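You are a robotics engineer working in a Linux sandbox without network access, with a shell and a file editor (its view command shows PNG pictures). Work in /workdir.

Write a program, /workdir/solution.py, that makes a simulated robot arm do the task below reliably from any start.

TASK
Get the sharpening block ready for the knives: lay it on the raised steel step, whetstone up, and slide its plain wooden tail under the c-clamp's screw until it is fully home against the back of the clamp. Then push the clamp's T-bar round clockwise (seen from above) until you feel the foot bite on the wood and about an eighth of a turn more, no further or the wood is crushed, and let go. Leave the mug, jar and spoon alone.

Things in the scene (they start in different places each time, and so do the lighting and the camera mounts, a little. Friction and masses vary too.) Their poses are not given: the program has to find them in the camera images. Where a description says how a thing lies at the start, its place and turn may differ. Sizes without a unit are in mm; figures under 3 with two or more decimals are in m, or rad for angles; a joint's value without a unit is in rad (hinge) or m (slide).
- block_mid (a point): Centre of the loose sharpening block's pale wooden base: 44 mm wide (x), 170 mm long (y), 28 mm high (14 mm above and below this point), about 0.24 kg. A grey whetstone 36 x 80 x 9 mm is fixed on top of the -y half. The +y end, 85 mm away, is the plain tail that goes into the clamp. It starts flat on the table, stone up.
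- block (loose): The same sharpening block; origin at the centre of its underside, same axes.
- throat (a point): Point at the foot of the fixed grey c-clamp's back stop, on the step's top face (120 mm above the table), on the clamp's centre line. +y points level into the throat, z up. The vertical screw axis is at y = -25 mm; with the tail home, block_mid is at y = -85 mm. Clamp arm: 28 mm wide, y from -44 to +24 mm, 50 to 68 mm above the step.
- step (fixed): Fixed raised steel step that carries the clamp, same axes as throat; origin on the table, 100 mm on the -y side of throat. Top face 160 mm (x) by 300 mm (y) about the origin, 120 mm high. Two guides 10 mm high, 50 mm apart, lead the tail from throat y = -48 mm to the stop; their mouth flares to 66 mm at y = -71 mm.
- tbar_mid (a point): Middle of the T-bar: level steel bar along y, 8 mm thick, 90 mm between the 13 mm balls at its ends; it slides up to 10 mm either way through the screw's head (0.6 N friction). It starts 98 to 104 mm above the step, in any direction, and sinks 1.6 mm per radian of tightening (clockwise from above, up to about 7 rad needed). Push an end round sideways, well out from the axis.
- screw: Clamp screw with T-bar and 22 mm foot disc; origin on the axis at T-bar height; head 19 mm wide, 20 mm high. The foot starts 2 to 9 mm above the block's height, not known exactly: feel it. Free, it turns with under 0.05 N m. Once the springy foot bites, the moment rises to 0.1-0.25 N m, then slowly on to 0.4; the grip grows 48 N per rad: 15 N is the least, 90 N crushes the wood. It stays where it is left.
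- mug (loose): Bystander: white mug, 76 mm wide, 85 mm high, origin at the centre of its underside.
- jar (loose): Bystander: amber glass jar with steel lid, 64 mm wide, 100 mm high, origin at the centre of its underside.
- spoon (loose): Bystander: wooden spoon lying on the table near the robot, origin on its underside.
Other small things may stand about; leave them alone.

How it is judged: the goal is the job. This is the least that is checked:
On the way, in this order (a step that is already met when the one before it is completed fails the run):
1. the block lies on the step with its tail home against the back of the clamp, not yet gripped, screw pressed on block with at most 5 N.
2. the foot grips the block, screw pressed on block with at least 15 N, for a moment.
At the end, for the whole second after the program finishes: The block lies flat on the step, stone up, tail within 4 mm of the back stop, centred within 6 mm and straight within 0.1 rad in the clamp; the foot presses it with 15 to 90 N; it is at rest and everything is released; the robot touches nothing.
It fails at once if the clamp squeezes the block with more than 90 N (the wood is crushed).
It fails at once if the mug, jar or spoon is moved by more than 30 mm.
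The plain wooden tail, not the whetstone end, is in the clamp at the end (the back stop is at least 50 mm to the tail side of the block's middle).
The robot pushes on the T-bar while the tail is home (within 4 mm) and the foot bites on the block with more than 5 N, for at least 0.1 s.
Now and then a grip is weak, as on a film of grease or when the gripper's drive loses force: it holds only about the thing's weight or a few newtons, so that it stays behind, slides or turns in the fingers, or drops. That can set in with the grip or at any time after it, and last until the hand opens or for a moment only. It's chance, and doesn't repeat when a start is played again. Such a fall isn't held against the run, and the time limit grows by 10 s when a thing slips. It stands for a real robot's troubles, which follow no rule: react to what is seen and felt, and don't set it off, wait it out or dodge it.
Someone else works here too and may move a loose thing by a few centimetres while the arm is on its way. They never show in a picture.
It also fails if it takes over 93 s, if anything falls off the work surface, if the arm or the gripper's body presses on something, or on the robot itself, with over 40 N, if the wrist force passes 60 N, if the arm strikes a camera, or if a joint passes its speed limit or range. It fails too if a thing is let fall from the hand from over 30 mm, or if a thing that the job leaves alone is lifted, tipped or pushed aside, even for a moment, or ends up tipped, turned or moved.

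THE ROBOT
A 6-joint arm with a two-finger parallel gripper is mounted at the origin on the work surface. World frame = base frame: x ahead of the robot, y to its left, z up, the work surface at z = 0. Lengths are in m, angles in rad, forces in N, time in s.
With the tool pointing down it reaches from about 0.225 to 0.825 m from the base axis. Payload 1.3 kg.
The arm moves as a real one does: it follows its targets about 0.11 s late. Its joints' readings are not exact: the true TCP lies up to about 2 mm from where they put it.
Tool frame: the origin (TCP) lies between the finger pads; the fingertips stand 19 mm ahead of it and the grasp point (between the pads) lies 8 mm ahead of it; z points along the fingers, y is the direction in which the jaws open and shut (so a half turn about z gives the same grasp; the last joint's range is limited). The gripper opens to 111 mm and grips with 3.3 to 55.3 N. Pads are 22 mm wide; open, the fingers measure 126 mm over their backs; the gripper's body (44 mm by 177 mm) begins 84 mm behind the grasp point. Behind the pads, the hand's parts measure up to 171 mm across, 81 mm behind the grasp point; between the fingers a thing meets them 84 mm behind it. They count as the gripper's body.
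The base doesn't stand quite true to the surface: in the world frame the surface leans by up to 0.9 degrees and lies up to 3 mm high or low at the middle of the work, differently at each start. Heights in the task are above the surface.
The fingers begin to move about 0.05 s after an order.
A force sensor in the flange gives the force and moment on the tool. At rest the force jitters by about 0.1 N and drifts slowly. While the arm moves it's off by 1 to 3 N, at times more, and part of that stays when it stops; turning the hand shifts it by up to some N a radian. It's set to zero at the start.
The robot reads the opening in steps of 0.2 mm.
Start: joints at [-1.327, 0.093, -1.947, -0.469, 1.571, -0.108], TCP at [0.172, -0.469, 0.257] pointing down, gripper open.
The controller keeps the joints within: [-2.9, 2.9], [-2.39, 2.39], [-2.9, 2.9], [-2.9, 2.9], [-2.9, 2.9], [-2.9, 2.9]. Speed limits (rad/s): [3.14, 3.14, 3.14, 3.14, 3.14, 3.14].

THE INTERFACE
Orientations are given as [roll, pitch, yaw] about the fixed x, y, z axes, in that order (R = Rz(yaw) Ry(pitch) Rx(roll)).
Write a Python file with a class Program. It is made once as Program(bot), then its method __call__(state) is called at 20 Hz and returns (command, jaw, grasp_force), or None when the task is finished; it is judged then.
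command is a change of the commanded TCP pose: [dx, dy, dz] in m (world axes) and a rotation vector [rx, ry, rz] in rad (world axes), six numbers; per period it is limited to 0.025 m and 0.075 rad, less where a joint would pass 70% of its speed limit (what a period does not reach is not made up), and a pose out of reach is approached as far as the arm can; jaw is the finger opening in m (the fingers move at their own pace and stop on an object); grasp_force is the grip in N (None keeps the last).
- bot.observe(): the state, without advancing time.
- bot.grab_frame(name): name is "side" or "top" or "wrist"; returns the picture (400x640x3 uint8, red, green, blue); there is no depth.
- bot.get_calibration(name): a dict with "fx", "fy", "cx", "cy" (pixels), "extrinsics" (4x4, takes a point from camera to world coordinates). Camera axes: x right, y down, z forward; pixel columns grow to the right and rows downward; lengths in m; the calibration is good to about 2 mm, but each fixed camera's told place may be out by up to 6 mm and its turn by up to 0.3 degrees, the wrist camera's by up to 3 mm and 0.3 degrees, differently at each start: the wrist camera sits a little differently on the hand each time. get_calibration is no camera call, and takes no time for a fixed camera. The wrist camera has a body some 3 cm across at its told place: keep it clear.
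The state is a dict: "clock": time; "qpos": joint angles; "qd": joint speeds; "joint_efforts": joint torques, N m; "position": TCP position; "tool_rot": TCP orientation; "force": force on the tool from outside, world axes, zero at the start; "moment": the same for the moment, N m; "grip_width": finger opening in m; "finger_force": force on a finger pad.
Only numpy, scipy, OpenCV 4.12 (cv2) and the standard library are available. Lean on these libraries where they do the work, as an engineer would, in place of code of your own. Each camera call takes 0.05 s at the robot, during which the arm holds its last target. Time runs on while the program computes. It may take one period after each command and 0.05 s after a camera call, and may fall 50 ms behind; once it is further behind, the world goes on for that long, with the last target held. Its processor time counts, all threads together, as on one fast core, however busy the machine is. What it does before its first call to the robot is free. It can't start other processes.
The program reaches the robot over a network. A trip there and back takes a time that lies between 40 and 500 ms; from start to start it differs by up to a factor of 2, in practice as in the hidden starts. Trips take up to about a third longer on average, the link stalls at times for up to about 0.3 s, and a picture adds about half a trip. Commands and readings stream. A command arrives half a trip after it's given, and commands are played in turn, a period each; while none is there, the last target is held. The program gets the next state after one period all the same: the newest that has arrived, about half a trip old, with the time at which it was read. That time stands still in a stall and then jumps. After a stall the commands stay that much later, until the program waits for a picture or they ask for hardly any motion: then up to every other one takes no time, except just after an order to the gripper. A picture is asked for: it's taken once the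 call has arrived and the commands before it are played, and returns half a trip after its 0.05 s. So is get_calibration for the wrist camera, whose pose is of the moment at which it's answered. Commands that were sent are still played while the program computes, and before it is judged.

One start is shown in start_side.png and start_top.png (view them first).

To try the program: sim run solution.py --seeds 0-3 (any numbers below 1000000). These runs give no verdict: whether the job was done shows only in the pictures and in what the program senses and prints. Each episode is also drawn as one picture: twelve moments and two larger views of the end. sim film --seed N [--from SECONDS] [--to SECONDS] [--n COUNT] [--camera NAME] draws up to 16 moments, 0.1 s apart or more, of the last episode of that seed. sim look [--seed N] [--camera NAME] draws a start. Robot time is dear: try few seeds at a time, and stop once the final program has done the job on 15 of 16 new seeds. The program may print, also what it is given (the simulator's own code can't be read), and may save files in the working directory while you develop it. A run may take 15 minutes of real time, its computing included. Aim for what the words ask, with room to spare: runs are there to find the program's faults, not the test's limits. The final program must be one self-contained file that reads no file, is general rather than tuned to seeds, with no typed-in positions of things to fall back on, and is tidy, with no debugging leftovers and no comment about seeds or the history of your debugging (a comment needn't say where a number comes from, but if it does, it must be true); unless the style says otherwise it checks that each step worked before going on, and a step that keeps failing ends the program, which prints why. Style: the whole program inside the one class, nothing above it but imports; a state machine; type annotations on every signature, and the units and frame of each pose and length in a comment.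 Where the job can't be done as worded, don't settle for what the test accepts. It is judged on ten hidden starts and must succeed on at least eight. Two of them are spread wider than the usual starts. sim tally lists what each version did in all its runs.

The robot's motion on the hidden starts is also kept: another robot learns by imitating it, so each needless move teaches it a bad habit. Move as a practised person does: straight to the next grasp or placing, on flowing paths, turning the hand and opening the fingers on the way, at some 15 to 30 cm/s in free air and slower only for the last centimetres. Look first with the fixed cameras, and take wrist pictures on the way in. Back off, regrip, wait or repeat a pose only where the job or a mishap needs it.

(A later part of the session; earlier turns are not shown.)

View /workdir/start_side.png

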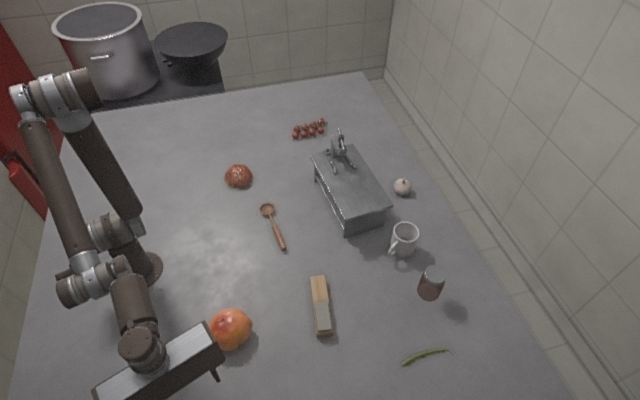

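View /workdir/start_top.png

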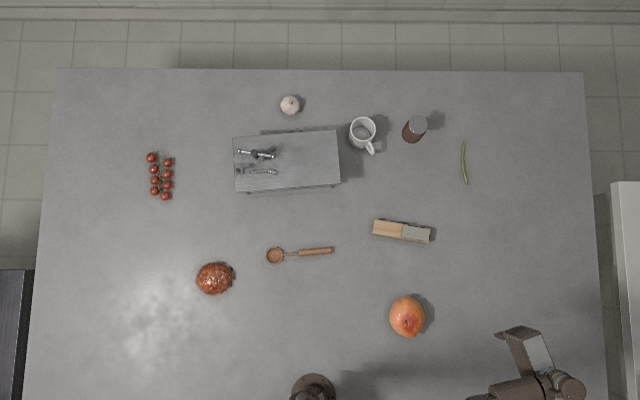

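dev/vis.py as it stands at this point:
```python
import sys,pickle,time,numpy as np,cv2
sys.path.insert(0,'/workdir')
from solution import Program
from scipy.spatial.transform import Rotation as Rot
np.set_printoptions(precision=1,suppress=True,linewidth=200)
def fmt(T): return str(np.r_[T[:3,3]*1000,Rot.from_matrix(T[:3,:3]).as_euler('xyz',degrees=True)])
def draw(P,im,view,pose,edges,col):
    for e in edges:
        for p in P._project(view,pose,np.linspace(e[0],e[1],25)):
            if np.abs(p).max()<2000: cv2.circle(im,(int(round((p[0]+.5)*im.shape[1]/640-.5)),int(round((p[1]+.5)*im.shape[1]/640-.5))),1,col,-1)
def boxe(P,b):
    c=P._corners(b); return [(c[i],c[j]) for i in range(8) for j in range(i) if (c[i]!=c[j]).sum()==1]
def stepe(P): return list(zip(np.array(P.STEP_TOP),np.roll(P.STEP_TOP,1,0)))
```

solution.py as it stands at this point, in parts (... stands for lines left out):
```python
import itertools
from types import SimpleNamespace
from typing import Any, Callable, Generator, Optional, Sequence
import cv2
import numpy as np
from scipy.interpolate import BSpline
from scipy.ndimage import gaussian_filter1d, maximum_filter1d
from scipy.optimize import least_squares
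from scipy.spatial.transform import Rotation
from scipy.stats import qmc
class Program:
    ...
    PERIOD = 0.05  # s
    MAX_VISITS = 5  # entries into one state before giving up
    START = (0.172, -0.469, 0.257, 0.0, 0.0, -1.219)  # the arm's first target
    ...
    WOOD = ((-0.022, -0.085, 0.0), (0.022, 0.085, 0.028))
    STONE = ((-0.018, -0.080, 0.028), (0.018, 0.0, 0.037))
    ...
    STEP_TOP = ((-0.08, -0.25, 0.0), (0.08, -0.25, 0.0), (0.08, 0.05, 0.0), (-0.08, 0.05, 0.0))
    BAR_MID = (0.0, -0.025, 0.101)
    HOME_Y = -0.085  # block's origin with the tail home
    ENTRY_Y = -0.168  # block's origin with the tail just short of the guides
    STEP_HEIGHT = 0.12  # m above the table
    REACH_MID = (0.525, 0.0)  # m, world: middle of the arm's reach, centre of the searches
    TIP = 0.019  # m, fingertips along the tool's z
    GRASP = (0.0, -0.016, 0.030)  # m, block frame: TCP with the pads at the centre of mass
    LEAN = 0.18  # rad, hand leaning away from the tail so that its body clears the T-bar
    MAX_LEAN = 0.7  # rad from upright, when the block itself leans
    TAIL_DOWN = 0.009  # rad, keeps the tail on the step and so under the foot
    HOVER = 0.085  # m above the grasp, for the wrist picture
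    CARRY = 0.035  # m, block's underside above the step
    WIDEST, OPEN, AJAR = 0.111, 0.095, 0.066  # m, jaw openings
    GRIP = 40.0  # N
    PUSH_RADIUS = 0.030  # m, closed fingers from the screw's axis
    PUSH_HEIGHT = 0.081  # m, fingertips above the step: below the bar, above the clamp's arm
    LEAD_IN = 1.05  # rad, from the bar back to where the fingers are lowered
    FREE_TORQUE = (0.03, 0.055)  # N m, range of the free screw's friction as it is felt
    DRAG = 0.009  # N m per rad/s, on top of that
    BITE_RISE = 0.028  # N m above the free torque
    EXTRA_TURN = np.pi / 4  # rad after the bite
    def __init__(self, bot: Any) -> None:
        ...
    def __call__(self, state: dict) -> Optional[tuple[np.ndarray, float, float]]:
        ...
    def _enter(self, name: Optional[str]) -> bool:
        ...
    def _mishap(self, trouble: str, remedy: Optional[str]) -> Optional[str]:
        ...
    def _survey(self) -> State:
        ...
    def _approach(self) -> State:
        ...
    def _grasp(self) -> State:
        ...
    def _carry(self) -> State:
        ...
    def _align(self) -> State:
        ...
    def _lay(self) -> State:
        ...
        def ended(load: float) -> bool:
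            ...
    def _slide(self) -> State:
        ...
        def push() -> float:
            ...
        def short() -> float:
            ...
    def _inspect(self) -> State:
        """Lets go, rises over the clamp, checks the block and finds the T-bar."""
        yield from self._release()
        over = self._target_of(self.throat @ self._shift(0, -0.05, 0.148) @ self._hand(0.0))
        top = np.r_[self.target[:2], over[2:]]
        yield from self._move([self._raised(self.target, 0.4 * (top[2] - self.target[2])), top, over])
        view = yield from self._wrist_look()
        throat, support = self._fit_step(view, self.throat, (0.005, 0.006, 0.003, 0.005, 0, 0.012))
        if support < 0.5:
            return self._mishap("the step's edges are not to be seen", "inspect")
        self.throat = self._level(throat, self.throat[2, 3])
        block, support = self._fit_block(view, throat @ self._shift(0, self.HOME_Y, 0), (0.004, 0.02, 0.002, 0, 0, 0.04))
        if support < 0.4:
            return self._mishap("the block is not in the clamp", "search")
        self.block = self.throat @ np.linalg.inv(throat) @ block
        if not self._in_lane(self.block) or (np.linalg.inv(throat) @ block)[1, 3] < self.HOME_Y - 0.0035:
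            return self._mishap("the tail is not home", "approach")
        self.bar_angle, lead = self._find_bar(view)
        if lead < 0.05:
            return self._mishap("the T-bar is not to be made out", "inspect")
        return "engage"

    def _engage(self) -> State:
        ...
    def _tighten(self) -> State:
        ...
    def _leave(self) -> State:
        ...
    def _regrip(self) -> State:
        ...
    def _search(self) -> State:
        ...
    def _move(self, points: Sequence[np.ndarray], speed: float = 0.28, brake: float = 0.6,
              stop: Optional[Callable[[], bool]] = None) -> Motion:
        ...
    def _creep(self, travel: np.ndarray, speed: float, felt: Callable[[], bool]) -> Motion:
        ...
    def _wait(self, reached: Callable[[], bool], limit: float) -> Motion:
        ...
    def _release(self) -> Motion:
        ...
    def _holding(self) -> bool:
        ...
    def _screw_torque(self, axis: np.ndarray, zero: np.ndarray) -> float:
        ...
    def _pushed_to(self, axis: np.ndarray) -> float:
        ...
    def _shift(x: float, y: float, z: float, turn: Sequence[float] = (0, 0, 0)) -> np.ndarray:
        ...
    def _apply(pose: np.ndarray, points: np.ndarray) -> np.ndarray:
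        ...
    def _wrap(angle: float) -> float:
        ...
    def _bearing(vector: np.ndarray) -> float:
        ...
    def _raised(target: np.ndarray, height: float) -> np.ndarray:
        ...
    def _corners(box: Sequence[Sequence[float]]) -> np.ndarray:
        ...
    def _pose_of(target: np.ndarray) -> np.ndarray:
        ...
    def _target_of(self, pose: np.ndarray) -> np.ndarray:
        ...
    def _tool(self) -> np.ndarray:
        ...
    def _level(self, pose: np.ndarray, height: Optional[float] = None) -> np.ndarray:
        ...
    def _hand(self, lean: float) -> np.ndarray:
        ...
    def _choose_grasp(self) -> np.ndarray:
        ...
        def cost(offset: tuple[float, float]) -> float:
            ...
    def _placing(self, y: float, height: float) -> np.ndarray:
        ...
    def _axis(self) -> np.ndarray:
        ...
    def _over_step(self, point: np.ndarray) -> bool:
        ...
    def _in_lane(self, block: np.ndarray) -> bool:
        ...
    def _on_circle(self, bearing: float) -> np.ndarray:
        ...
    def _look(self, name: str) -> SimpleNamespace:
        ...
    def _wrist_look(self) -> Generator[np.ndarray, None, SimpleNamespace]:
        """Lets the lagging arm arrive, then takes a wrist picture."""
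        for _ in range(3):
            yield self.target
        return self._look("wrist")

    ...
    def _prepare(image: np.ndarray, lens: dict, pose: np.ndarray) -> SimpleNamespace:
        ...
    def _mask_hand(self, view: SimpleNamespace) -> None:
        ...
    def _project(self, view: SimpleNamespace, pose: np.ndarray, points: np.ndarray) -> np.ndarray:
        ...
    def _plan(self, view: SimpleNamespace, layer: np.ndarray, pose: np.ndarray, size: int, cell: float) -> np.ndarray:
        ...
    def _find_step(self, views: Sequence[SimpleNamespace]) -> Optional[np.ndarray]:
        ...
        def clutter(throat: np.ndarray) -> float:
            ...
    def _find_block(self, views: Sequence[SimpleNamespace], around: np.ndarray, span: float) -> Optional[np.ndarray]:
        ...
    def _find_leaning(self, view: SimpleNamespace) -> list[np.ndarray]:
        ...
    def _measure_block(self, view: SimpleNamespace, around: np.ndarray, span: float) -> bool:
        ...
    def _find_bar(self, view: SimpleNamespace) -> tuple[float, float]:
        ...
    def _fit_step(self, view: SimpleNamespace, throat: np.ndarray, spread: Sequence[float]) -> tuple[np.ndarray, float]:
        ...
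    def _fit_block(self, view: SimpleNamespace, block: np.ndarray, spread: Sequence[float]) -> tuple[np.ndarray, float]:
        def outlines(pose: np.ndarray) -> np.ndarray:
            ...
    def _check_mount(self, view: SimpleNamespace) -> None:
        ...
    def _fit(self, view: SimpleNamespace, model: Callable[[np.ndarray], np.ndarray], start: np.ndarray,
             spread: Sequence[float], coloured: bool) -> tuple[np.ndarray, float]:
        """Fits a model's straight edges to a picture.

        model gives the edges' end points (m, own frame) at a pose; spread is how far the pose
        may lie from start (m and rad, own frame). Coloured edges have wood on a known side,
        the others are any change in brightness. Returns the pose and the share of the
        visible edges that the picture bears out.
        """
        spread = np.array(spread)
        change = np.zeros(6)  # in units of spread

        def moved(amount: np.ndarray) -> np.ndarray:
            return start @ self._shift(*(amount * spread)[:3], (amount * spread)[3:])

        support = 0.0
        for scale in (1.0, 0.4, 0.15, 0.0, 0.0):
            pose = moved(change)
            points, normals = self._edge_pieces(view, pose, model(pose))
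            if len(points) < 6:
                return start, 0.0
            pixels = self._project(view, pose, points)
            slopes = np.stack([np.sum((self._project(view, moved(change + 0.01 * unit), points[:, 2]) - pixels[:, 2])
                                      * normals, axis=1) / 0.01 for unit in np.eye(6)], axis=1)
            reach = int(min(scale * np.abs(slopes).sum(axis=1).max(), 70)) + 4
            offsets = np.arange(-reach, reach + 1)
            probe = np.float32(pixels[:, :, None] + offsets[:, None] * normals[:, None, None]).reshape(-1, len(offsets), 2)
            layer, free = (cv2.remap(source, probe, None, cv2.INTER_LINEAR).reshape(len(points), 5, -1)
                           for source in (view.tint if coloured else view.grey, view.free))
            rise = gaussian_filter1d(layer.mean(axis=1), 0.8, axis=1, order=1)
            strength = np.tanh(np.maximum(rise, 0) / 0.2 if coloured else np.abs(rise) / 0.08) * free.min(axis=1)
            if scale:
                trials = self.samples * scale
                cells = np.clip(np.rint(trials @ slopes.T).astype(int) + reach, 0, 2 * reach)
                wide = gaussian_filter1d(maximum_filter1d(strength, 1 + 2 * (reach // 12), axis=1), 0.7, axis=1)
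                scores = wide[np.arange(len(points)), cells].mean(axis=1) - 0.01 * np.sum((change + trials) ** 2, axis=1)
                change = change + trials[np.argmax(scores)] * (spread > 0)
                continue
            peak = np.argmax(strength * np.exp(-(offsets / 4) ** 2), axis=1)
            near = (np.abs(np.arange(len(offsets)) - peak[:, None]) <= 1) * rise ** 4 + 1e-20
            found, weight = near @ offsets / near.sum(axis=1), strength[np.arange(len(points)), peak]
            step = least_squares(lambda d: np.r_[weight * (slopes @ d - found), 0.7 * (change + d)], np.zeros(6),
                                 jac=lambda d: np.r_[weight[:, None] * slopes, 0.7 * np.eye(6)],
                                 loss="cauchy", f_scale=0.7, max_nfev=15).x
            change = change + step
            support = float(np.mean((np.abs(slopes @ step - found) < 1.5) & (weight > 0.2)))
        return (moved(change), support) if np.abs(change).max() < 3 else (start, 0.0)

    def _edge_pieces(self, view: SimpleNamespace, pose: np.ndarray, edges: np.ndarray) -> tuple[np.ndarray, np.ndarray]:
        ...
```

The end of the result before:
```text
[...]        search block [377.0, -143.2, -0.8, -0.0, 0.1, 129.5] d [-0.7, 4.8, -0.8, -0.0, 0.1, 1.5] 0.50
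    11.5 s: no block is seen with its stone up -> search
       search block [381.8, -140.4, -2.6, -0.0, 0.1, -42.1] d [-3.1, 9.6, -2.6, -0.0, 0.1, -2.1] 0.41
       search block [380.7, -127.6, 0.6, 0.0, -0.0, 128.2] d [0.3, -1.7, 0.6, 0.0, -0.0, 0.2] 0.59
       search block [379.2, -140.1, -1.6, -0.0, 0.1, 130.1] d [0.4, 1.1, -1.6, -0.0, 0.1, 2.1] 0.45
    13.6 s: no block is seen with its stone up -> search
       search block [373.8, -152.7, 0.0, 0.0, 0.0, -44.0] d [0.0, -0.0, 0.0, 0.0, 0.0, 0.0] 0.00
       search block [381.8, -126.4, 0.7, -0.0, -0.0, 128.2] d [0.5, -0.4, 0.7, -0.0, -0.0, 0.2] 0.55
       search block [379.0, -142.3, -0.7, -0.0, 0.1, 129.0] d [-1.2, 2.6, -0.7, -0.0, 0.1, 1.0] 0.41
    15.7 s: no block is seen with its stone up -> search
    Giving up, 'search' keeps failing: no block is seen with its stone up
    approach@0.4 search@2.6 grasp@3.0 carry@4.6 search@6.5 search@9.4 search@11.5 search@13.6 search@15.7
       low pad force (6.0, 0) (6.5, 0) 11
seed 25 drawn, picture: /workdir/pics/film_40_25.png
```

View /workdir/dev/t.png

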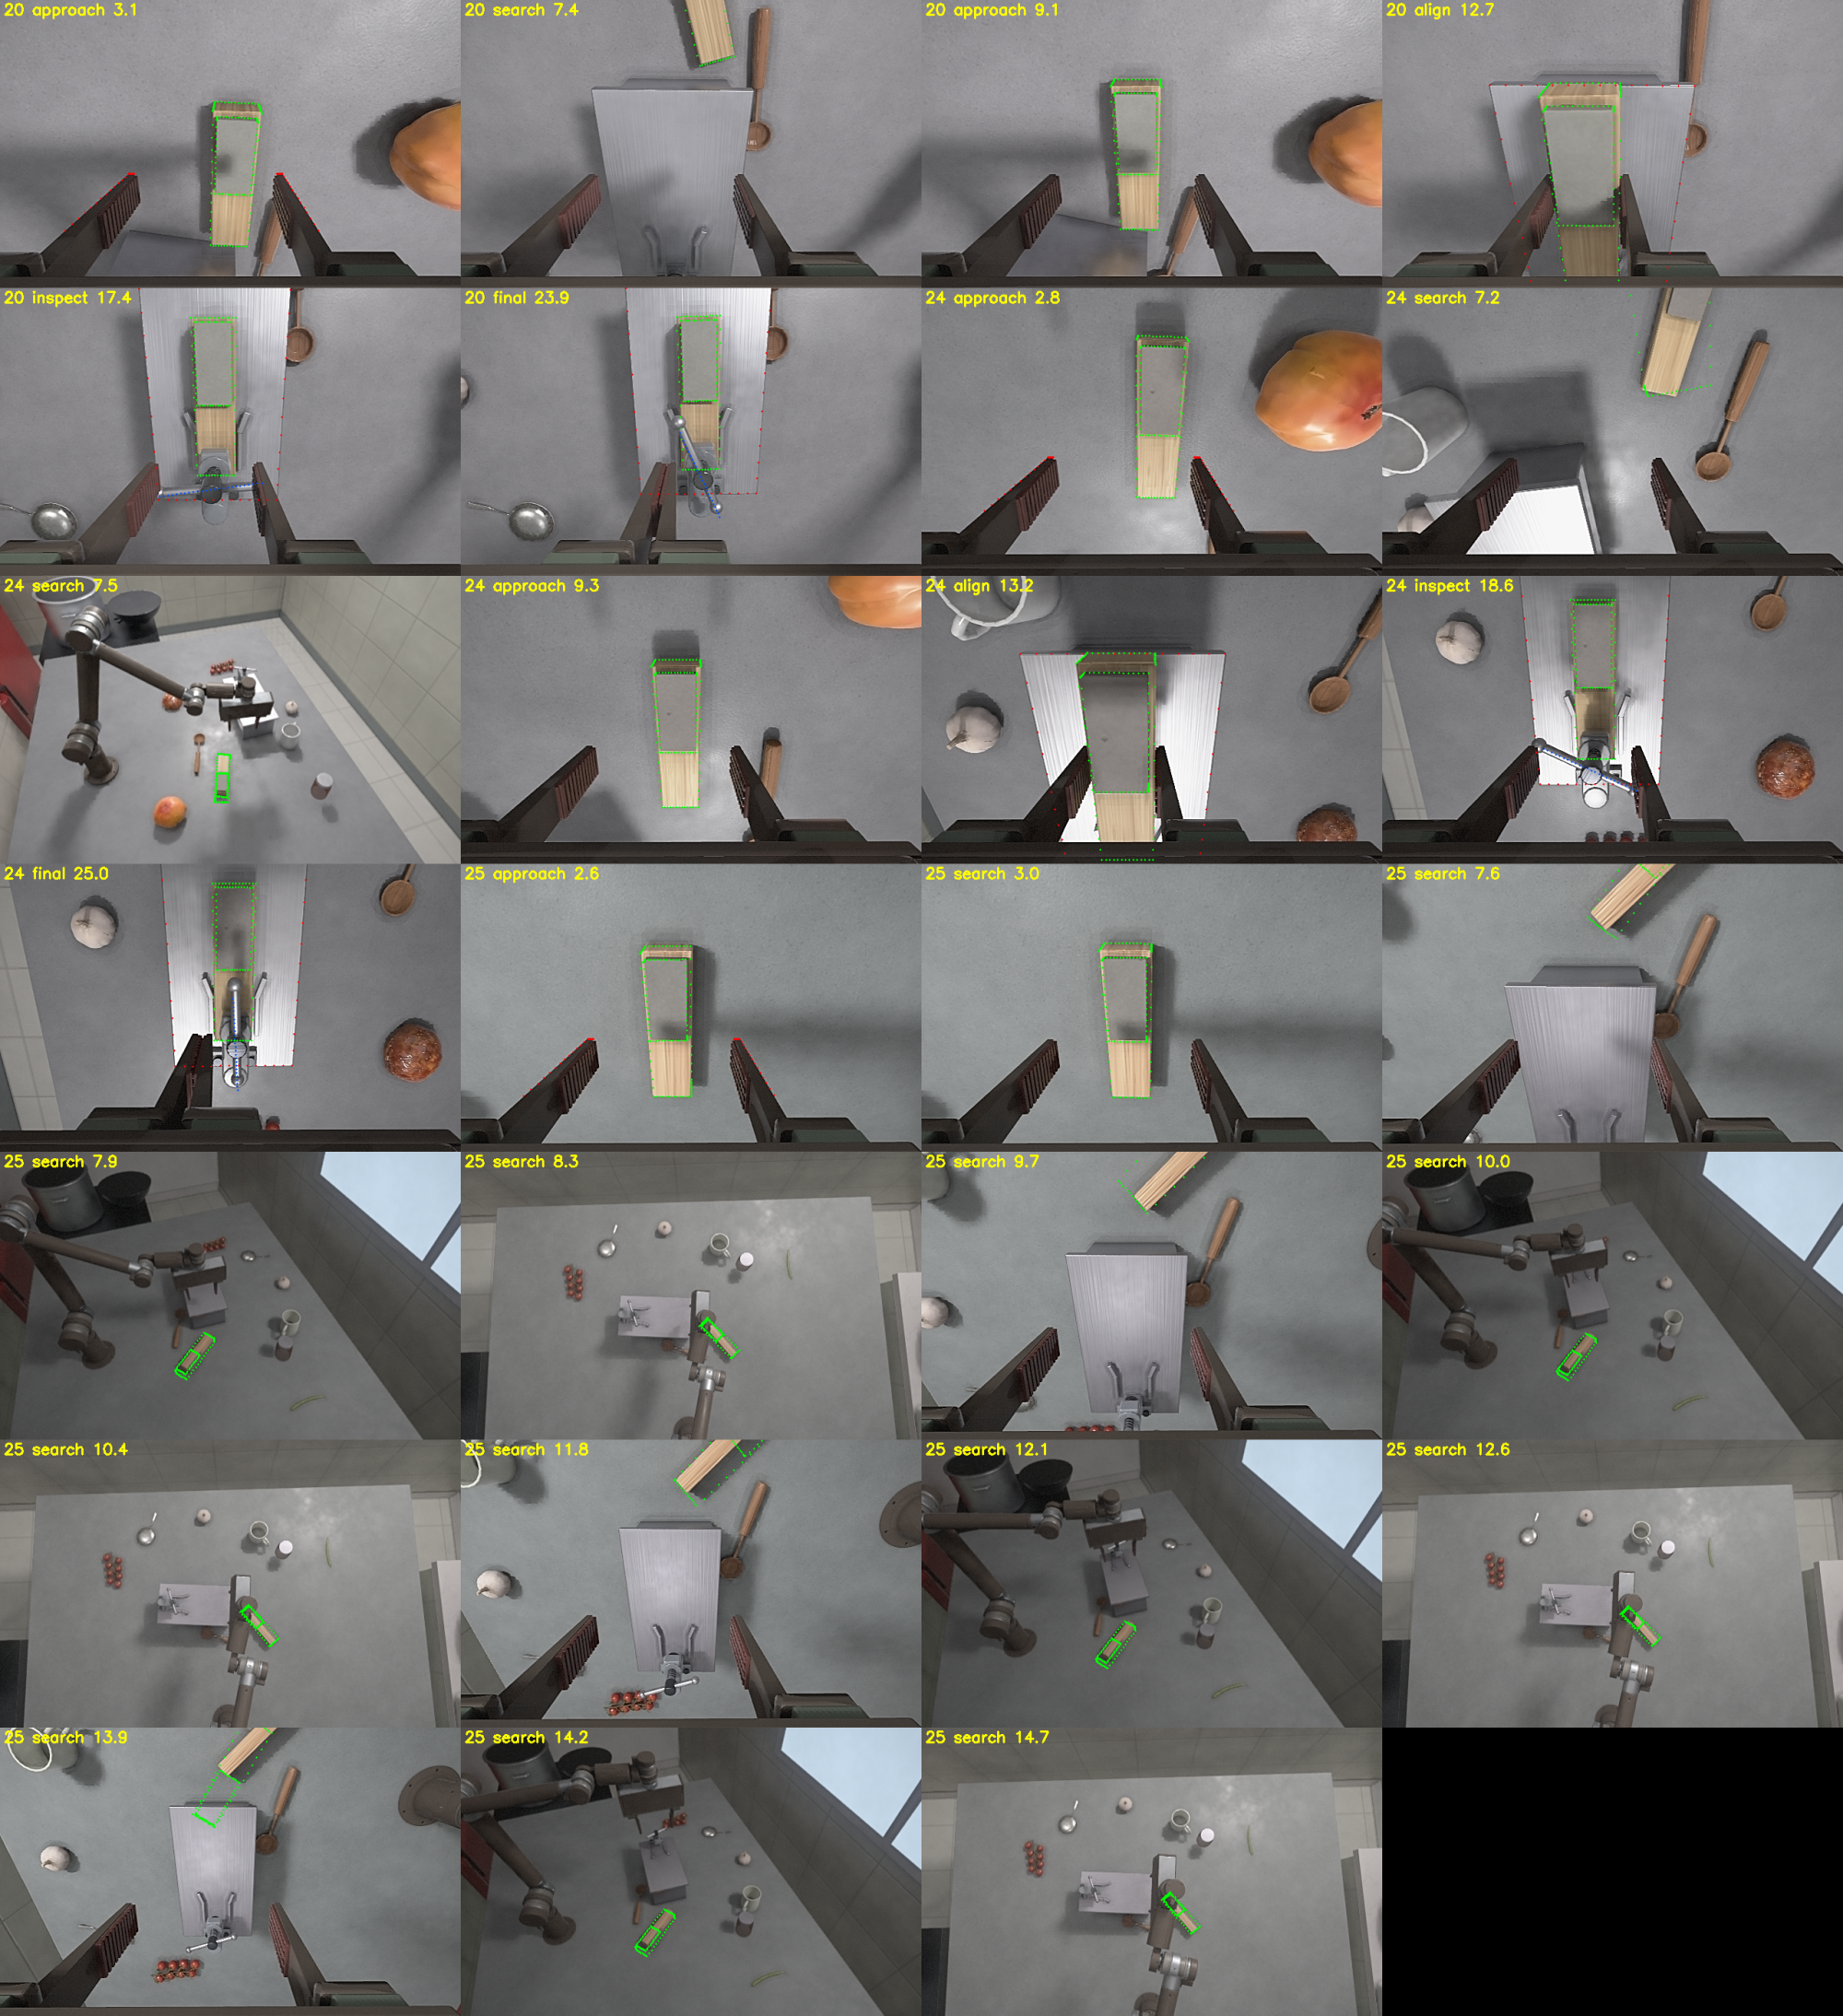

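```bash
cd /workdir; python3 - <<'E'
s=open('solution.py').read()
a=s.index("            step = least_squares("); b=s.index("            change = change + step")
s=s[:a]+'''            # arcsinh tames stray edges; the second part holds the pose near its start
            step = least_squares(lambda d: np.r_[weight * np.arcsinh(2 * (slopes @ d - found)) / 2, change + d],
                                 np.zeros(6), method="lm", max_nfev=100).x
'''+s[b:]
s=s.replace("np.abs(change).max() < 3","np.abs(change).max() < 4")
open('solution.py','w').write(s)
E
cat > dev/t11.py <<'E'
from vis import *
import glob
P=Program(None)
def view(p):
    v=P._prepare(p['image'],p['lens'],p['pose']); P.state=p['state'];P.mount=np.linalg.inv(P._tool())@p['pose']; P._mask_hand(v); return v
last=[]
of=P._fit
def ff(view,model,start,spread,coloured):
    r=of(view,model,start,spread,coloured); D=np.linalg.inv(start)@r[0]; x=np.r_[D[:3,3],Rot.from_matrix(D[:3,:3]).as_rotvec()]; last.append('%.2f/%.1f'%(r[1],np.abs(x/np.maximum(spread,1e-6)).max())); return r
P._fit=ff
for f in sorted(glob.glob('dev/data/r*.pkl')):
    d=pickle.load(open(f,'rb')); out=f[9:-4]+' '
    for p in d['pics'][2:]:
        last.clear(); t=time.time()
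        if p['name']=='approach':
            P.throat=p['throat'];v=view(p); ok=P._measure_block(v,p['block'][:2,3],.33); out+=f'| appr {last[-1]} z{P.block[2,3]*1000:.1f} '
        elif p['name']=='align':
            v=view(p); P._fit_step(v,p['throat'],(0.014, 0.014, 0.009, 0.012, 0.004, 0.025)); b,_=P._fit_block(v,P._tool()@p['held'],(0.001, 0.006, 0.006, 0.03, 0.004, 0.006)); g=np.linalg.inv(b)@P._tool(); out+=f'| align {last} {g[:3,3]*1000} {np.degrees((g@p["held"])[2,1]):.1f}'
        elif p['name']=='inspect':
            v=view(p); ti,_=P._fit_step(v,p['throat'],(0.005, 0.006, 0.003, 0.005, 0, 0.012)); b,_=P._fit_block(v,ti@P._shift(0,-.085,0),(0.004, 0.02, 0.002, 0, 0, 0.04)); out+=f'| insp {last} {(np.linalg.inv(ti)@b)[:3,3]*1000}'
    print(out)
E
python3 dev/t11.py
```

```text
r0 | appr 0.94/0.5 z2.2 | align ['1.00/0.5', '0.97/0.1'] [ -0.  -15.4  29.3] -0.2| insp ['0.94/0.5', '0.88/0.8'] [  2.2 -86.5   1.7]
r1 | appr 0.90/0.4 z2.4 | align ['1.00/0.9', '0.90/0.9'] [ -0.2 -17.   28.7] 0.3| insp ['0.96/0.6', '0.80/0.5'] [  2.  -86.2   1. ]
r13 | appr 0.99/1.0 z-1.9 | align ['1.00/0.3', '0.92/0.3'] [  0.1 -17.6  30.5] 0.4| insp ['0.92/0.5', '0.93/0.8'] [  3.3 -86.1   1.1]
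r14 | appr 1.00/0.7 z-2.6 | align ['1.00/0.3', '1.00/0.4'] [  0.  -16.6  29.5] 0.7| insp ['0.92/0.4', '0.84/0.5'] [  2.2 -86.7   0.4]
r2 | appr 0.95/0.5 z-3.0 | align ['1.00/1.1', '0.99/0.4'] [  0.1 -15.8  30.5] -0.2| insp ['0.96/0.7', '0.91/1.1'] [  2.8 -87.1   2.1]| appr 0.94/0.6 z119.4 | insp ['0.98/1.0', '0.95/0.8'] [  2.3 -86.4   1.6]
r20 | appr 0.99/1.2 z1.9 | appr 0.99/0.7 z2.5 | align ['0.84/0.4', '1.00/0.7'] [  0.3 -16.   31.5] 1.2| insp ['0.96/0.5', '0.83/0.5'] [ -0.9 -86.6   1. ]
r21 | appr 0.94/0.7 z2.0 | appr 0.94/0.6 z2.0 | align ['1.00/0.3', '0.93/0.6'] [ -0.1 -17.2  30.4] 0.1| insp ['0.90/0.3', '0.86/0.7'] [  2.8 -86.6   0.7]
r22 | appr 0.75/1.1 z0.0 | align ['0.87/0.2', '0.09/0.3'] [  0.3 -15.8  29.9] -0.0| appr 0.83/1.1 z118.6 | align ['1.00/0.3', '0.99/0.8'] [ -0.1 -18.2  33.2] 0.3| insp ['0.98/0.5', '0.93/0.6'] [  2.6 -85.7   0.3]
r23 | appr 0.87/0.8 z5.4 | align ['0.91/0.4', '0.17/1.3'] [-0.1 -7.3 33.9] -1.6| insp ['1.00/0.8', '0.87/0.5'] [  1.2 -87.6   1.1]
r24 | appr 0.88/0.7 z-4.5 | appr 0.83/0.4 z0.6 | align ['0.84/0.8', '0.96/0.8'] [ -0.3 -14.7  34.1] -0.1| insp ['0.94/0.5', '0.94/0.6'] [  0.9 -87.2   1.2]
r25 | appr 0.81/0.7 z0.8 
r3 | appr 0.89/0.5 z-3.0 | align ['1.00/0.7', '0.93/0.6'] [  0.2 -16.4  32.4] 0.1| insp ['0.98/0.8', '0.86/0.6'] [  1.  -86.1   1.2]
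r4 | appr 0.99/0.9 z2.1 | align ['0.90/0.4', '0.99/0.7'] [  0.1 -17.5  31.5] 1.2| insp ['0.94/0.7', '0.80/0.8'] [  3.3 -84.9   1.1]
r5 | appr 0.83/0.4 z-2.7 | align ['1.00/0.9', '0.97/1.1'] [ -0.  -15.5  35.5] -0.2| insp ['0.90/0.6', '0.91/0.8'] [  2.1 -86.7   1.6]
r7 | appr 0.92/0.4 z1.1 | align ['0.97/0.8', '0.89/0.5'] [ -0.2 -16.3  31.6] -0.8| insp ['0.94/0.5', '0.83/0.5'] [  1.8 -87.8   0.8]
r9 | appr 0.93/0.7 z3.0 | align ['1.00/0.5', '1.00/0.6'] [  0.1 -54.3  33. ] 0.7| insp ['0.91/0.6', '0.93/0.7'] [  3.  -85.1   0.8]
```

```bash
cd /workdir; cat > dev/t12.py <<'E'
from vis import *
import glob
np.set_printoptions(precision=4)
Q=[];X=[];Z=[]
for f in glob.glob('dev/data/r*.pkl'):
    for n,st,t,j in pickle.load(open(f,'rb'))['log']:
        Q.append(st['qpos']);X.append(st['position']);Z.append(Rot.from_euler('xyz',st['tool_rot']).as_matrix()[:,2])
Q=np.array(Q);X=np.array(X);Z=np.array(Z); print(Q.min(0),Q.max(0))
u=np.c_[np.cos(Q[:,0]),np.sin(Q[:,0])]; r=(X[:,:2]*u).sum(1); zr=(Z[:,:2]*u).sum(1)
for s3 in(1,-1):
  for s4 in(1,-1):
    a=Q[:,1];b=a+s3*Q[:,2];c=b+s4*Q[:,3]
    A=np.c_[np.exp(1j*a),np.exp(1j*b),np.exp(1j*c),np.ones(len(a)),zr+1j*Z[:,2]]
    for cj in (0,1):
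        if cj: A[:,:3]=A[:,:3].conj()
        y=r+1j*X[:,2]; x=np.linalg.lstsq(A,y,rcond=None)[0]; e=np.abs(A@x-y).std()
        if e<.002: print(s3,s4,cj,x,np.abs(x),e)
E
python3 dev/t12.py
```

```text
[-1.3309 -0.1092 -2.3694 -1.1941  1.5556 -0.1076] [ 0.4409  0.7791 -1.1202  0.3285  1.8056  2.1626]
-1 1 1 [-0.    +0.4106j -0.    +0.3373j  0.    +0.1582j -0.    +0.206j   0.2048-0.j    ] [0.4106 0.3373 0.1582 0.206  0.2048] 2.40947035860639e-16
-1 -1 1 [-0.0005+0.411j  -0.0021+0.3391j  0.0005-0.002j   0.0034+0.2079j  0.2097+0.1549j] [0.411  0.3391 0.0021 0.208  0.2607] 0.0004827947951684291
```

```bash
cd /workdir; python3 - <<'E'
s=open('solution.py').read()
def rep(a,b):
    global s
    assert s.count(a)==1,(a,s.count(a)); s=s.replace(a,b)
rep('''        return self._look("wrist")
''','''        view = self._look("wrist")
        reached = self._target_of(self._tool())
        if np.any(np.abs(reached - self.target) > (0.02, 0.02, 0.02, 0.08, 0.08, 0.08)):
            self.target = reached  # the controller dropped part of the motion at a limit
        return view
''')
rep("self.HOME_Y - 0.0035","self.HOME_Y - 0.004")
open('solution.py','w').write(s)
E
cat solution.py | sed -n 1,420p; awk 'length>120' solution.py | wc -l
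```

```text
import itertools
from types import SimpleNamespace
from typing import Any, Callable, Generator, Optional, Sequence

import cv2
import numpy as np
from scipy.interpolate import BSpline
from scipy.ndimage import gaussian_filter1d, maximum_filter1d
from scipy.optimize import least_squares
from scipy.spatial.transform import Rotation
from scipy.stats import qmc


class Program:
    """Slides the sharpening block into the c-clamp and tightens the screw by feel.

    Units are m, rad, N and s; picture coordinates are pixels.
    A "pose" is a 4x4 matrix from a thing's frame to the world frame, unless noted.
    A "target" is [x, y, z, roll, pitch, yaw] of the TCP in the world frame, with
    roll counted from the hand pointing down.
    Frames: block (centre of the underside, +y to the tail), throat (foot of the back
    stop, +y into the clamp), tool (TCP, z along the fingers, y along the jaws).

    Each state is a generator that yields one target per period and returns the
    name of the next state:
    survey > approach > grasp > carry > align > lay > slide > inspect > engage >
    tighten > leave. Mishaps lead through regrip or search back into this chain.
    """

    Motion = Generator[np.ndarray, None, bool]
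    State = Generator[np.ndarray, None, Optional[str]]

    PERIOD = 0.05  # s
    MAX_VISITS = 5  # entries into one state before giving up
    START = (0.172, -0.469, 0.257, 0.0, 0.0, -1.219)  # the arm's first target

    # Boxes as (low corner, high corner), m, block frame.
    WOOD = ((-0.022, -0.085, 0.0), (0.022, 0.085, 0.028))
    STONE = ((-0.018, -0.080, 0.028), (0.018, 0.0, 0.037))
    # Step and clamp, m, throat frame.
    STEP_TOP = ((-0.08, -0.25, 0.0), (0.08, -0.25, 0.0), (0.08, 0.05, 0.0), (-0.08, 0.05, 0.0))
    BAR_MID = (0.0, -0.025, 0.101)
    HOME_Y = -0.085  # block's origin with the tail home
    ENTRY_Y = -0.168  # block's origin with the tail just short of the guides
    STEP_HEIGHT = 0.12  # m above the table
    REACH_MID = (0.525, 0.0)  # m, world: middle of the arm's reach, centre of the searches

    TIP = 0.019  # m, fingertips along the tool's z
    GRASP = (0.0, -0.016, 0.030)  # m, block frame: TCP with the pads at the centre of mass
    LEAN = 0.18  # rad, hand leaning away from the tail so that its body clears the T-bar
    MAX_LEAN = 0.7  # rad from upright, when the block itself leans
    TAIL_DOWN = 0.009  # rad, keeps the tail on the step and so under the foot
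    HOVER = 0.085  # m above the grasp, for the wrist picture
    CARRY = 0.035  # m, block's underside above the step
    WIDEST, OPEN, AJAR = 0.111, 0.095, 0.066  # m, jaw openings
    GRIP = 40.0  # N

    PUSH_RADIUS = 0.030  # m, closed fingers from the screw's axis
    PUSH_HEIGHT = 0.081  # m, fingertips above the step: below the bar, above the clamp's arm
    LEAD_IN = 1.05  # rad, from the bar back to where the fingers are lowered
    FREE_TORQUE = (0.03, 0.055)  # N m, range of the free screw's friction as it is felt
    DRAG = 0.009  # N m per rad/s, on top of that
    BITE_RISE = 0.028  # N m above the free torque
    EXTRA_TURN = np.pi / 4  # rad after the bite

    def __init__(self, bot: Any) -> None:
        cv2.setNumThreads(1)
        self.bot = bot
        self.samples = 2 * qmc.Sobol(6, seed=0).random(4096) - 1
        self.state: dict = {}
        self.target = np.array(self.START)
        self.jaw = self.WIDEST
        self.wrist_lens: dict = {}
        self.mount = np.eye(4)  # wrist camera frame to tool frame
        self.mount_checked = False
        self.block = np.eye(4)  # pose
        self.throat = np.eye(4)  # pose
        self.held = np.eye(4)  # block frame to tool frame
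        self.slipped = False
        self.bar_angle = 0.0  # rad, about the world's z from its x
        self.visits: dict[str, int] = {}
        self.trouble = ""
        self.running = self._survey()

    def __call__(self, state: dict) -> Optional[tuple[np.ndarray, float, float]]:
        self.state = state
        while True:
            try:
                target = next(self.running)
                break
            except StopIteration as done:
                if not self._enter(done.value):
                    return None
        turn = self._pose_of(target)[:3, :3] @ self._pose_of(self.target)[:3, :3].T
        command = np.r_[target[:3] - self.target[:3], Rotation.from_matrix(turn).as_rotvec()]
        self.target = target
        return command, self.jaw, self.GRIP

    def _enter(self, name: Optional[str]) -> bool:
        """Switches to the named state; False when the program is over."""
        if name is None:
            return False
        self.visits[name] = self.visits.get(name, 0) + 1
        if self.visits[name] > self.MAX_VISITS:
            print(f"Giving up, '{name}' keeps failing: {self.trouble}")
            return False
        self.running = getattr(self, "_" + name)()
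        return True

    def _mishap(self, trouble: str, remedy: Optional[str]) -> Optional[str]:
        """Reports what went wrong and passes on the state that deals with it."""
        self.trouble = trouble
        print(f"{self.state['clock']:.1f} s: {trouble} -> {remedy or 'giving up'}")
        return remedy

    # ------------------------------------------------------------------ states

    def _survey(self) -> State:
        """Finds the step and the block with the fixed cameras."""
        views = [self._look("top"), self._look("side")]
        self.wrist_lens = self.bot.get_calibration("wrist")
        self.state = self.bot.observe()
        self.mount = np.linalg.inv(self._tool()) @ self.wrist_lens["extrinsics"]
        throat = self._find_step(views)
        block = self._find_block(views, np.r_[self.REACH_MID, 0.0], 1.1)
        if throat is None or block is None:
            yield self.target
            return self._mishap(f"the {'step' if throat is None else 'block'} is not to be seen", "survey")
        self.throat, self.block = throat, block
        return "approach"

    def _approach(self) -> State:
        """Moves over the block and measures it with the wrist camera."""
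        self.jaw = self.OPEN
        hover = self._target_of(self.block @ self._choose_grasp() @ self._shift(0, 0, -self.HOVER))
        rise = hover[2] - self.target[2]
        via = self._raised(self.target, rise) if rise > 0 else self._raised(hover, -rise)
        via[3:] = 0.25 * self.target[3:] + 0.75 * hover[3:]
        yield from self._move([via, hover])
        view = yield from self._wrist_look()
        if not self.mount_checked:
            self._check_mount(view)
        if not self._measure_block(view, self.block[:2, 3], 0.33):
            return self._mishap("the block is not where it was", "search")
        return "grasp"

    def _grasp(self) -> State:
        """Goes down over the block and closes the fingers on its sides."""
        choice = self._choose_grasp()
        self.jaw = min(self.jaw + 2 * abs(choice[0, 3]), self.WIDEST)
        grasp = self._target_of(self.block @ choice)
        drop = max(self.target[2] - grasp[2], 0.0)
        force = self.state["force"]
        if not (yield from self._move([self._raised(grasp, 0.85 * drop), self._raised(grasp, 0.4 * drop), grasp],
                                      brake=0.3, stop=lambda: self.state["force"][2] - force[2] > 8)):
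            yield from self._move([self._raised(grasp, self.HOVER)])
            return self._mishap("the hand landed on something", "search")
        self.jaw = 0.0
        yield from self._wait(lambda: self.state["finger_force"] > 2 and self.state["grip_width"] < 0.046, 1.2)
        if not self._holding():
            return self._mishap("the fingers missed the block", "search")
        choice[0, 3] = 0.0  # the closing fingers have centred the block
        self.held = np.linalg.inv(choice)
        return "slide" if self._in_lane(self.block) else "carry"

    def _carry(self) -> State:
        """Lifts the block above its neighbours and brings it in front of the clamp."""
        entry = self._placing(self.ENTRY_Y, self.CARRY)
        rise = entry[2] - self.target[2]
        top = self._raised(self.target, rise)
        tail = self._apply(self.block, np.array([0, 0.095, 0]))
        if rise > 0.07 and self._over_step(tail):  # draw a fallen block out from under the step's rim
            top[:2] -= 0.035 * self._level(self.block)[:2, 1]
        bend = top + (entry - top) * min(0.5, 0.12 / np.linalg.norm(entry[:3] - top[:3]))
        yield from self._move([self._raised(top, -0.7 * rise), top, bend, entry], stop=lambda: not self._holding())
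        return "align" if self._holding() else self._mishap("the block slipped out", "search")

    def _align(self) -> State:
        """Measures the step and the block in the hand from one wrist picture."""
        view = yield from self._wrist_look()
        if not self._holding():
            return self._mishap("the block slipped out", "search")
        throat, support = self._fit_step(view, self.throat, (0.014, 0.014, 0.009, 0.012, 0.004, 0.025))
        if support < 0.5:
            return self._mishap("the step's edges are not to be seen", "align")
        self.throat = self._level(throat @ self._shift(0, self.ENTRY_Y, 0)) @ self._shift(0, -self.ENTRY_Y, 0)

        tool, taken = self._tool(), np.linalg.inv(self.held)
        block, support = self._fit_block(view, tool @ self.held, (0.001, 0.006, 0.006, 0.03, 0.004, 0.006))
        if support < 0.8:
            turned = [tool @ self.held @ self._shift(0, 0, -0.005, (pitch, 0, 0)) for pitch in (0, -0.3, 0.3, -0.6, 0.6)]
            fits = [self._fit_block(view, pose, (0.001, 0.03, 0.015, 0.2, 0.004, 0.006)) for pose in turned]
            block, support = max([(block, support), *fits], key=lambda fit: fit[1])
        grasp = np.linalg.inv(block) @ tool
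        turn = abs((grasp @ self.held)[2, 1])
        shift = np.linalg.norm(grasp[:3, 3] - taken[:3, 3])
        self.slipped = support < 0.6 or turn > 0.07 or shift > 0.009 or taken[1, 2] < np.sin(self.LEAN - 0.05)
        if support >= 0.6:
            # A slight turn is measuring noise, and a large one is undone by the step as the block is laid.
            if not 0.025 < turn <= 0.07:
                grasp[:3, :3] = taken[:3, :3]
            self.held = np.linalg.inv(grasp)
        return "lay"

    def _lay(self) -> State:
        """Lowers the block until the step is felt to carry it."""
        rest = self._placing(self.ENTRY_Y, -0.0015)
        force = self.state["force"]

        def ended(load: float) -> bool:
            return self.state["force"][2] - force[2] > load or not self._holding()

        yield from self._move([self._raised(rest, 0.6 * (self.target[2] - rest[2])), rest], brake=0.15,
                              speed=0.04 if self.slipped else 0.12, stop=lambda: ended(12))
        felt = yield from self._creep(np.array([0, 0, -0.006]), 0.004, lambda: ended(2))
        if not self._holding():
            return self._mishap("the block slipped out", "search")
        if self.slipped:
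            return self._mishap("the block sits badly in the fingers", "regrip")
        return "slide" if felt else self._mishap("the step is not felt under the block", "regrip")

    def _slide(self) -> State:
        """Slides the tail along the step until the back stop is felt."""
        ahead = self.throat[:3, 1]
        home = self._placing(self.HOME_Y, 0.0)
        home[2] = self.state["position"][2] - 0.001

        def push() -> float:
            return -float(self.state["force"] @ ahead)

        def short() -> float:
            return float((home[:3] - self.state["position"]) @ ahead)

        way = max(short(), 0.0) * np.r_[ahead, 0, 0, 0]
        idle = push()
        yield from self._move([home - 0.85 * way, home - 0.4 * way, home], speed=0.09, brake=0.12,
                              stop=lambda: push() > idle + 12)
        sliding = min(push(), idle + 6)
        yield from self._creep(0.03 * ahead, 0.012, lambda: push() > sliding + 3.5 or short() < -0.008)
        if push() <= sliding + 3.5:
            return self._mishap("the back stop is not felt", "regrip")
        if short() > 0.008:
            yield from self._move([np.r_[self.state["position"] - 0.01 * ahead, home[3:]]])
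            return self._mishap("the tail stuck on its way in", "regrip")
        self.throat[2, 3] = (self._tool() @ self.held)[2, 3]
        return "inspect"

    def _inspect(self) -> State:
        """Lets go, rises over the clamp, checks the block and finds the T-bar."""
        yield from self._release()
        over = self._target_of(self.throat @ self._shift(0, -0.05, 0.148) @ self._hand(0.0))
        top = np.r_[self.target[:2], over[2:]]
        yield from self._move([self._raised(self.target, 0.4 * (top[2] - self.target[2])), top, over])
        view = yield from self._wrist_look()
        throat, support = self._fit_step(view, self.throat, (0.005, 0.006, 0.003, 0.005, 0, 0.012))
        if support < 0.5:
            return self._mishap("the step's edges are not to be seen", "inspect")
        self.throat = self._level(throat, self.throat[2, 3])
        block, support = self._fit_block(view, throat @ self._shift(0, self.HOME_Y, 0), (0.004, 0.02, 0.002, 0, 0, 0.04))
        if support < 0.4:
            return self._mishap("the block is not in the clamp", "search")
        self.block = self.throat @ np.linalg.inv(throat) @ block
        if not self._in_lane(self.block) or (np.linalg.inv(throat) @ block)[1, 3] < self.HOME_Y - 0.004:
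            return self._mishap("the tail is not home", "approach")
        self.bar_angle, lead = self._find_bar(view)
        if lead < 0.05:
            return self._mishap("the T-bar is not to be made out", "inspect")
        return "engage"

    def _engage(self) -> State:
        """Lowers the closed fingers behind the nearer end of the T-bar."""
        self.jaw = 0.0
        spots = [self._on_circle(self.bar_angle + self.LEAD_IN + half) for half in (0, np.pi)]
        spot = min(spots, key=lambda target: np.linalg.norm(target[:2] - self.target[:2]))
        above = self._raised(spot, self.target[2] - spot[2])
        force = self.state["force"]
        if not (yield from self._move([above, self._raised(above, -0.02), spot], speed=0.15, brake=0.2,
                                      stop=lambda: self.state["force"][2] - force[2] > 6)):
            yield from self._move([above])
            return self._mishap("the fingers landed on the clamp", "inspect")
        return "tighten"

    def _tighten(self) -> State:
        """Pushes the T-bar round until the foot bites, and an eighth of a turn more.

        The bar chatters on the fingers, so the torque above the free level is summed up:
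        the bite lies where that sum last left zero.
        """
        axis = self._axis()
        angle = self._bearing(self.target[:3] - axis)  # rad, world: commanded bearing of the fingers
        bar = bite = first = angle - self.LEAD_IN  # rad, world, unwound: bearings of the bar
        moments: list[np.ndarray] = []
        free = [self.FREE_TORQUE[1]] * 5
        excess, rate, clock = 0.0, 0.0, -1.0
        for _ in range(round(20 / self.PERIOD)):
            if self.state["clock"] > clock:
                turned = self._wrap(bar - self._pushed_to(axis))
                drag = self.DRAG * np.clip(turned / (self.state["clock"] - clock), 0, 3)
                bar, clock = bar - turned, self.state["clock"]
                moments.append(self.state["moment"])
                torque = self._screw_torque(axis, np.median(moments[:8], axis=0)) - drag
                rise = torque - np.clip(np.median(free), *self.FREE_TORQUE) - self.BITE_RISE
                excess = max(excess + np.clip(rise, -0.04, 0.05), 0.0)
                if excess == 0:
                    bite = bar
                    if bar < first - 0.2:
                        free.append(torque)
            to_go = self.EXTRA_TURN - (bite - bar)
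            ahead = self._wrap(self._bearing(self.state["position"] - axis) - angle)  # commanded, not yet seen
            if excess > 0.3 and to_go < 0.08:
                print(f"The foot bit after {first - bite:.1f} rad and was tightened by an eighth of a turn.")
                return "leave"
            if first - bar > 8.5:
                return self._mishap("the foot never bit, giving up", "leave")
            wanted = 1.3 if excess < 0.12 else np.clip(3 * (to_go - ahead) + 0.8, 0.4, 1.0)
            rate += np.clip((wanted if ahead < 1.1 else 0.0) - rate, -0.3, 0.3)
            angle -= rate * self.PERIOD
            yield self._on_circle(angle)
        return self._mishap("the screw will not turn, giving up", "leave")

    def _leave(self) -> State:
        """Eases off the T-bar and lifts the hand clear."""
        back = self._on_circle(self._bearing(self.state["position"] - self._axis()) + 0.3)
        yield from self._move([back, back, self._raised(back, 0.06)], speed=0.2)
        return None

    def _regrip(self) -> State:
        """Lets the block settle on the step and measures it for a fresh grasp."""
        block = self._level(self._tool() @ self.held)
        yield from self._release()
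        view = yield from self._wrist_look()
        block, support = self._fit_block(view, block, (0.005, 0.03, 0.008, 0.03, 0.01, 0.05))
        if support < 0.6:
            return self._mishap("the block is not lying between the fingers", "search")
        self.block = self._level(block)
        return "grasp"

    def _search(self) -> State:
        """Opens the hand and looks for the lost block, on the table and on the step."""
        self.jaw = self.OPEN
        floor = self.throat[2, 3] - (0.0 if self._over_step(self.target) else self.STEP_HEIGHT)
        rise = floor + self.GRASP[2] + self.HOVER - self.target[2]
        if rise > 0.02:
            yield from self._move([self._raised(self.target, rise)])
        yield from self._wait(lambda: self.state["grip_width"] > self.OPEN - 0.005, 1.0)
        view = yield from self._wrist_look()
        if self._measure_block(view, self.target[:2], 0.6):
            grasp = self._target_of(self.block @ self._choose_grasp())
            below = np.linalg.norm((grasp - self.target)[:2]) < 0.04 and abs(grasp[5] - self.target[5]) < 0.4
            return "grasp" if below and self.target[2] - grasp[2] < 0.13 else "approach"
        for name in ("side", "top"):
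            if self._measure_block(self._look(name), np.array(self.REACH_MID), 1.1):
                return "approach"
        yield from self._move([self._raised(self.target, 0.07)])
        return self._mishap("no block is seen with its stone up", "search")

    # ------------------------------------------------------------------ motion

    def _move(self, points: Sequence[np.ndarray], speed: float = 0.28, brake: float = 0.6,
              stop: Optional[Callable[[], bool]] = None) -> Motion:
        """Follows a smooth path, guided by the targets in points, to the last of them.

        speed is in m/s and brake in m/s^2. Returns False if stop() cut the move short.
        """
        control = np.array([self.target, *points])
        degree = min(2, len(points))
        knots = np.r_[[0.0] * degree, np.linspace(0, 1, len(control) - degree + 1), [1.0] * degree]
        path = BSpline(knots, control, degree)(np.linspace(0, 1, 300))
        steps = np.diff(path, axis=0)
        # m of path; a turn counts as 0.24 m per rad
        lengths = np.maximum(np.linalg.norm(steps[:, :3], axis=1), 0.24 * np.linalg.norm(steps[:, 3:], axis=1)) + 1e-9
        along = np.cumsum(lengths) - lengths / 2
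        speeds = np.minimum(speed, np.sqrt(2 * np.minimum(0.7 * along, brake * (lengths.sum() - along))))
        times = np.r_[0, np.cumsum(lengths / speeds)]
        ticks = np.arange(0, times[-1] + 3 * self.PERIOD, self.PERIOD)
        for tick in ticks[1:]:
            if stop is not None and stop():
                return False
            window = tick - self.PERIOD * np.arange(3)
            yield np.array([np.interp(window, times, column).mean() for column in path.T])
        return True

    def _creep(self, travel: np.ndarray, speed: float, felt: Callable[[], bool]) -> Motion:
        """Moves slowly by at most travel (m, world) at speed (m/s) until felt() holds."""
        count = int(np.ceil(np.linalg.norm(travel) / (speed * self.PERIOD)))
        for _ in range(count):
            if felt():
                return True
            yield self.target + np.r_[travel / count, 0, 0, 0]
        return (yield from self._wait(felt, 0.3))

    def _wait(self, reached: Callable[[], bool], limit: float) -> Motion:
        """Holds still until reached() holds, for at most limit seconds."""
        for _ in range(round(limit / self.PERIOD)):
            if reached():
                return True
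            yield self.target
        return reached()

    def _release(self) -> Motion:
        """Takes the load off the springy arm and opens the fingers."""
        if self.jaw == self.AJAR:
            return True
        ease = (self.state["position"] - self.target[:3]) / 2
        for _ in range(2):
            yield self.target + np.r_[ease, 0, 0, 0]
        self.jaw = self.AJAR
        return (yield from self._wait(lambda: self.state["grip_width"] > 0.045, 1.0))

    def _holding(self) -> bool:
        return 0.025 < self.state["grip_width"] < 0.05

    def _screw_torque(self, axis: np.ndarray, zero: np.ndarray) -> float:
        """Moment (N m) with which the screw at axis (m, world) resists the fingers.

        The side force is taken from the flange's tilting moments, which are far quieter
        than its force readings; zero is the moment without contact.
        """
        moment = self.state["moment"] - zero
        lever = 0.187  # m, flange to the contact on the fingers
10
```

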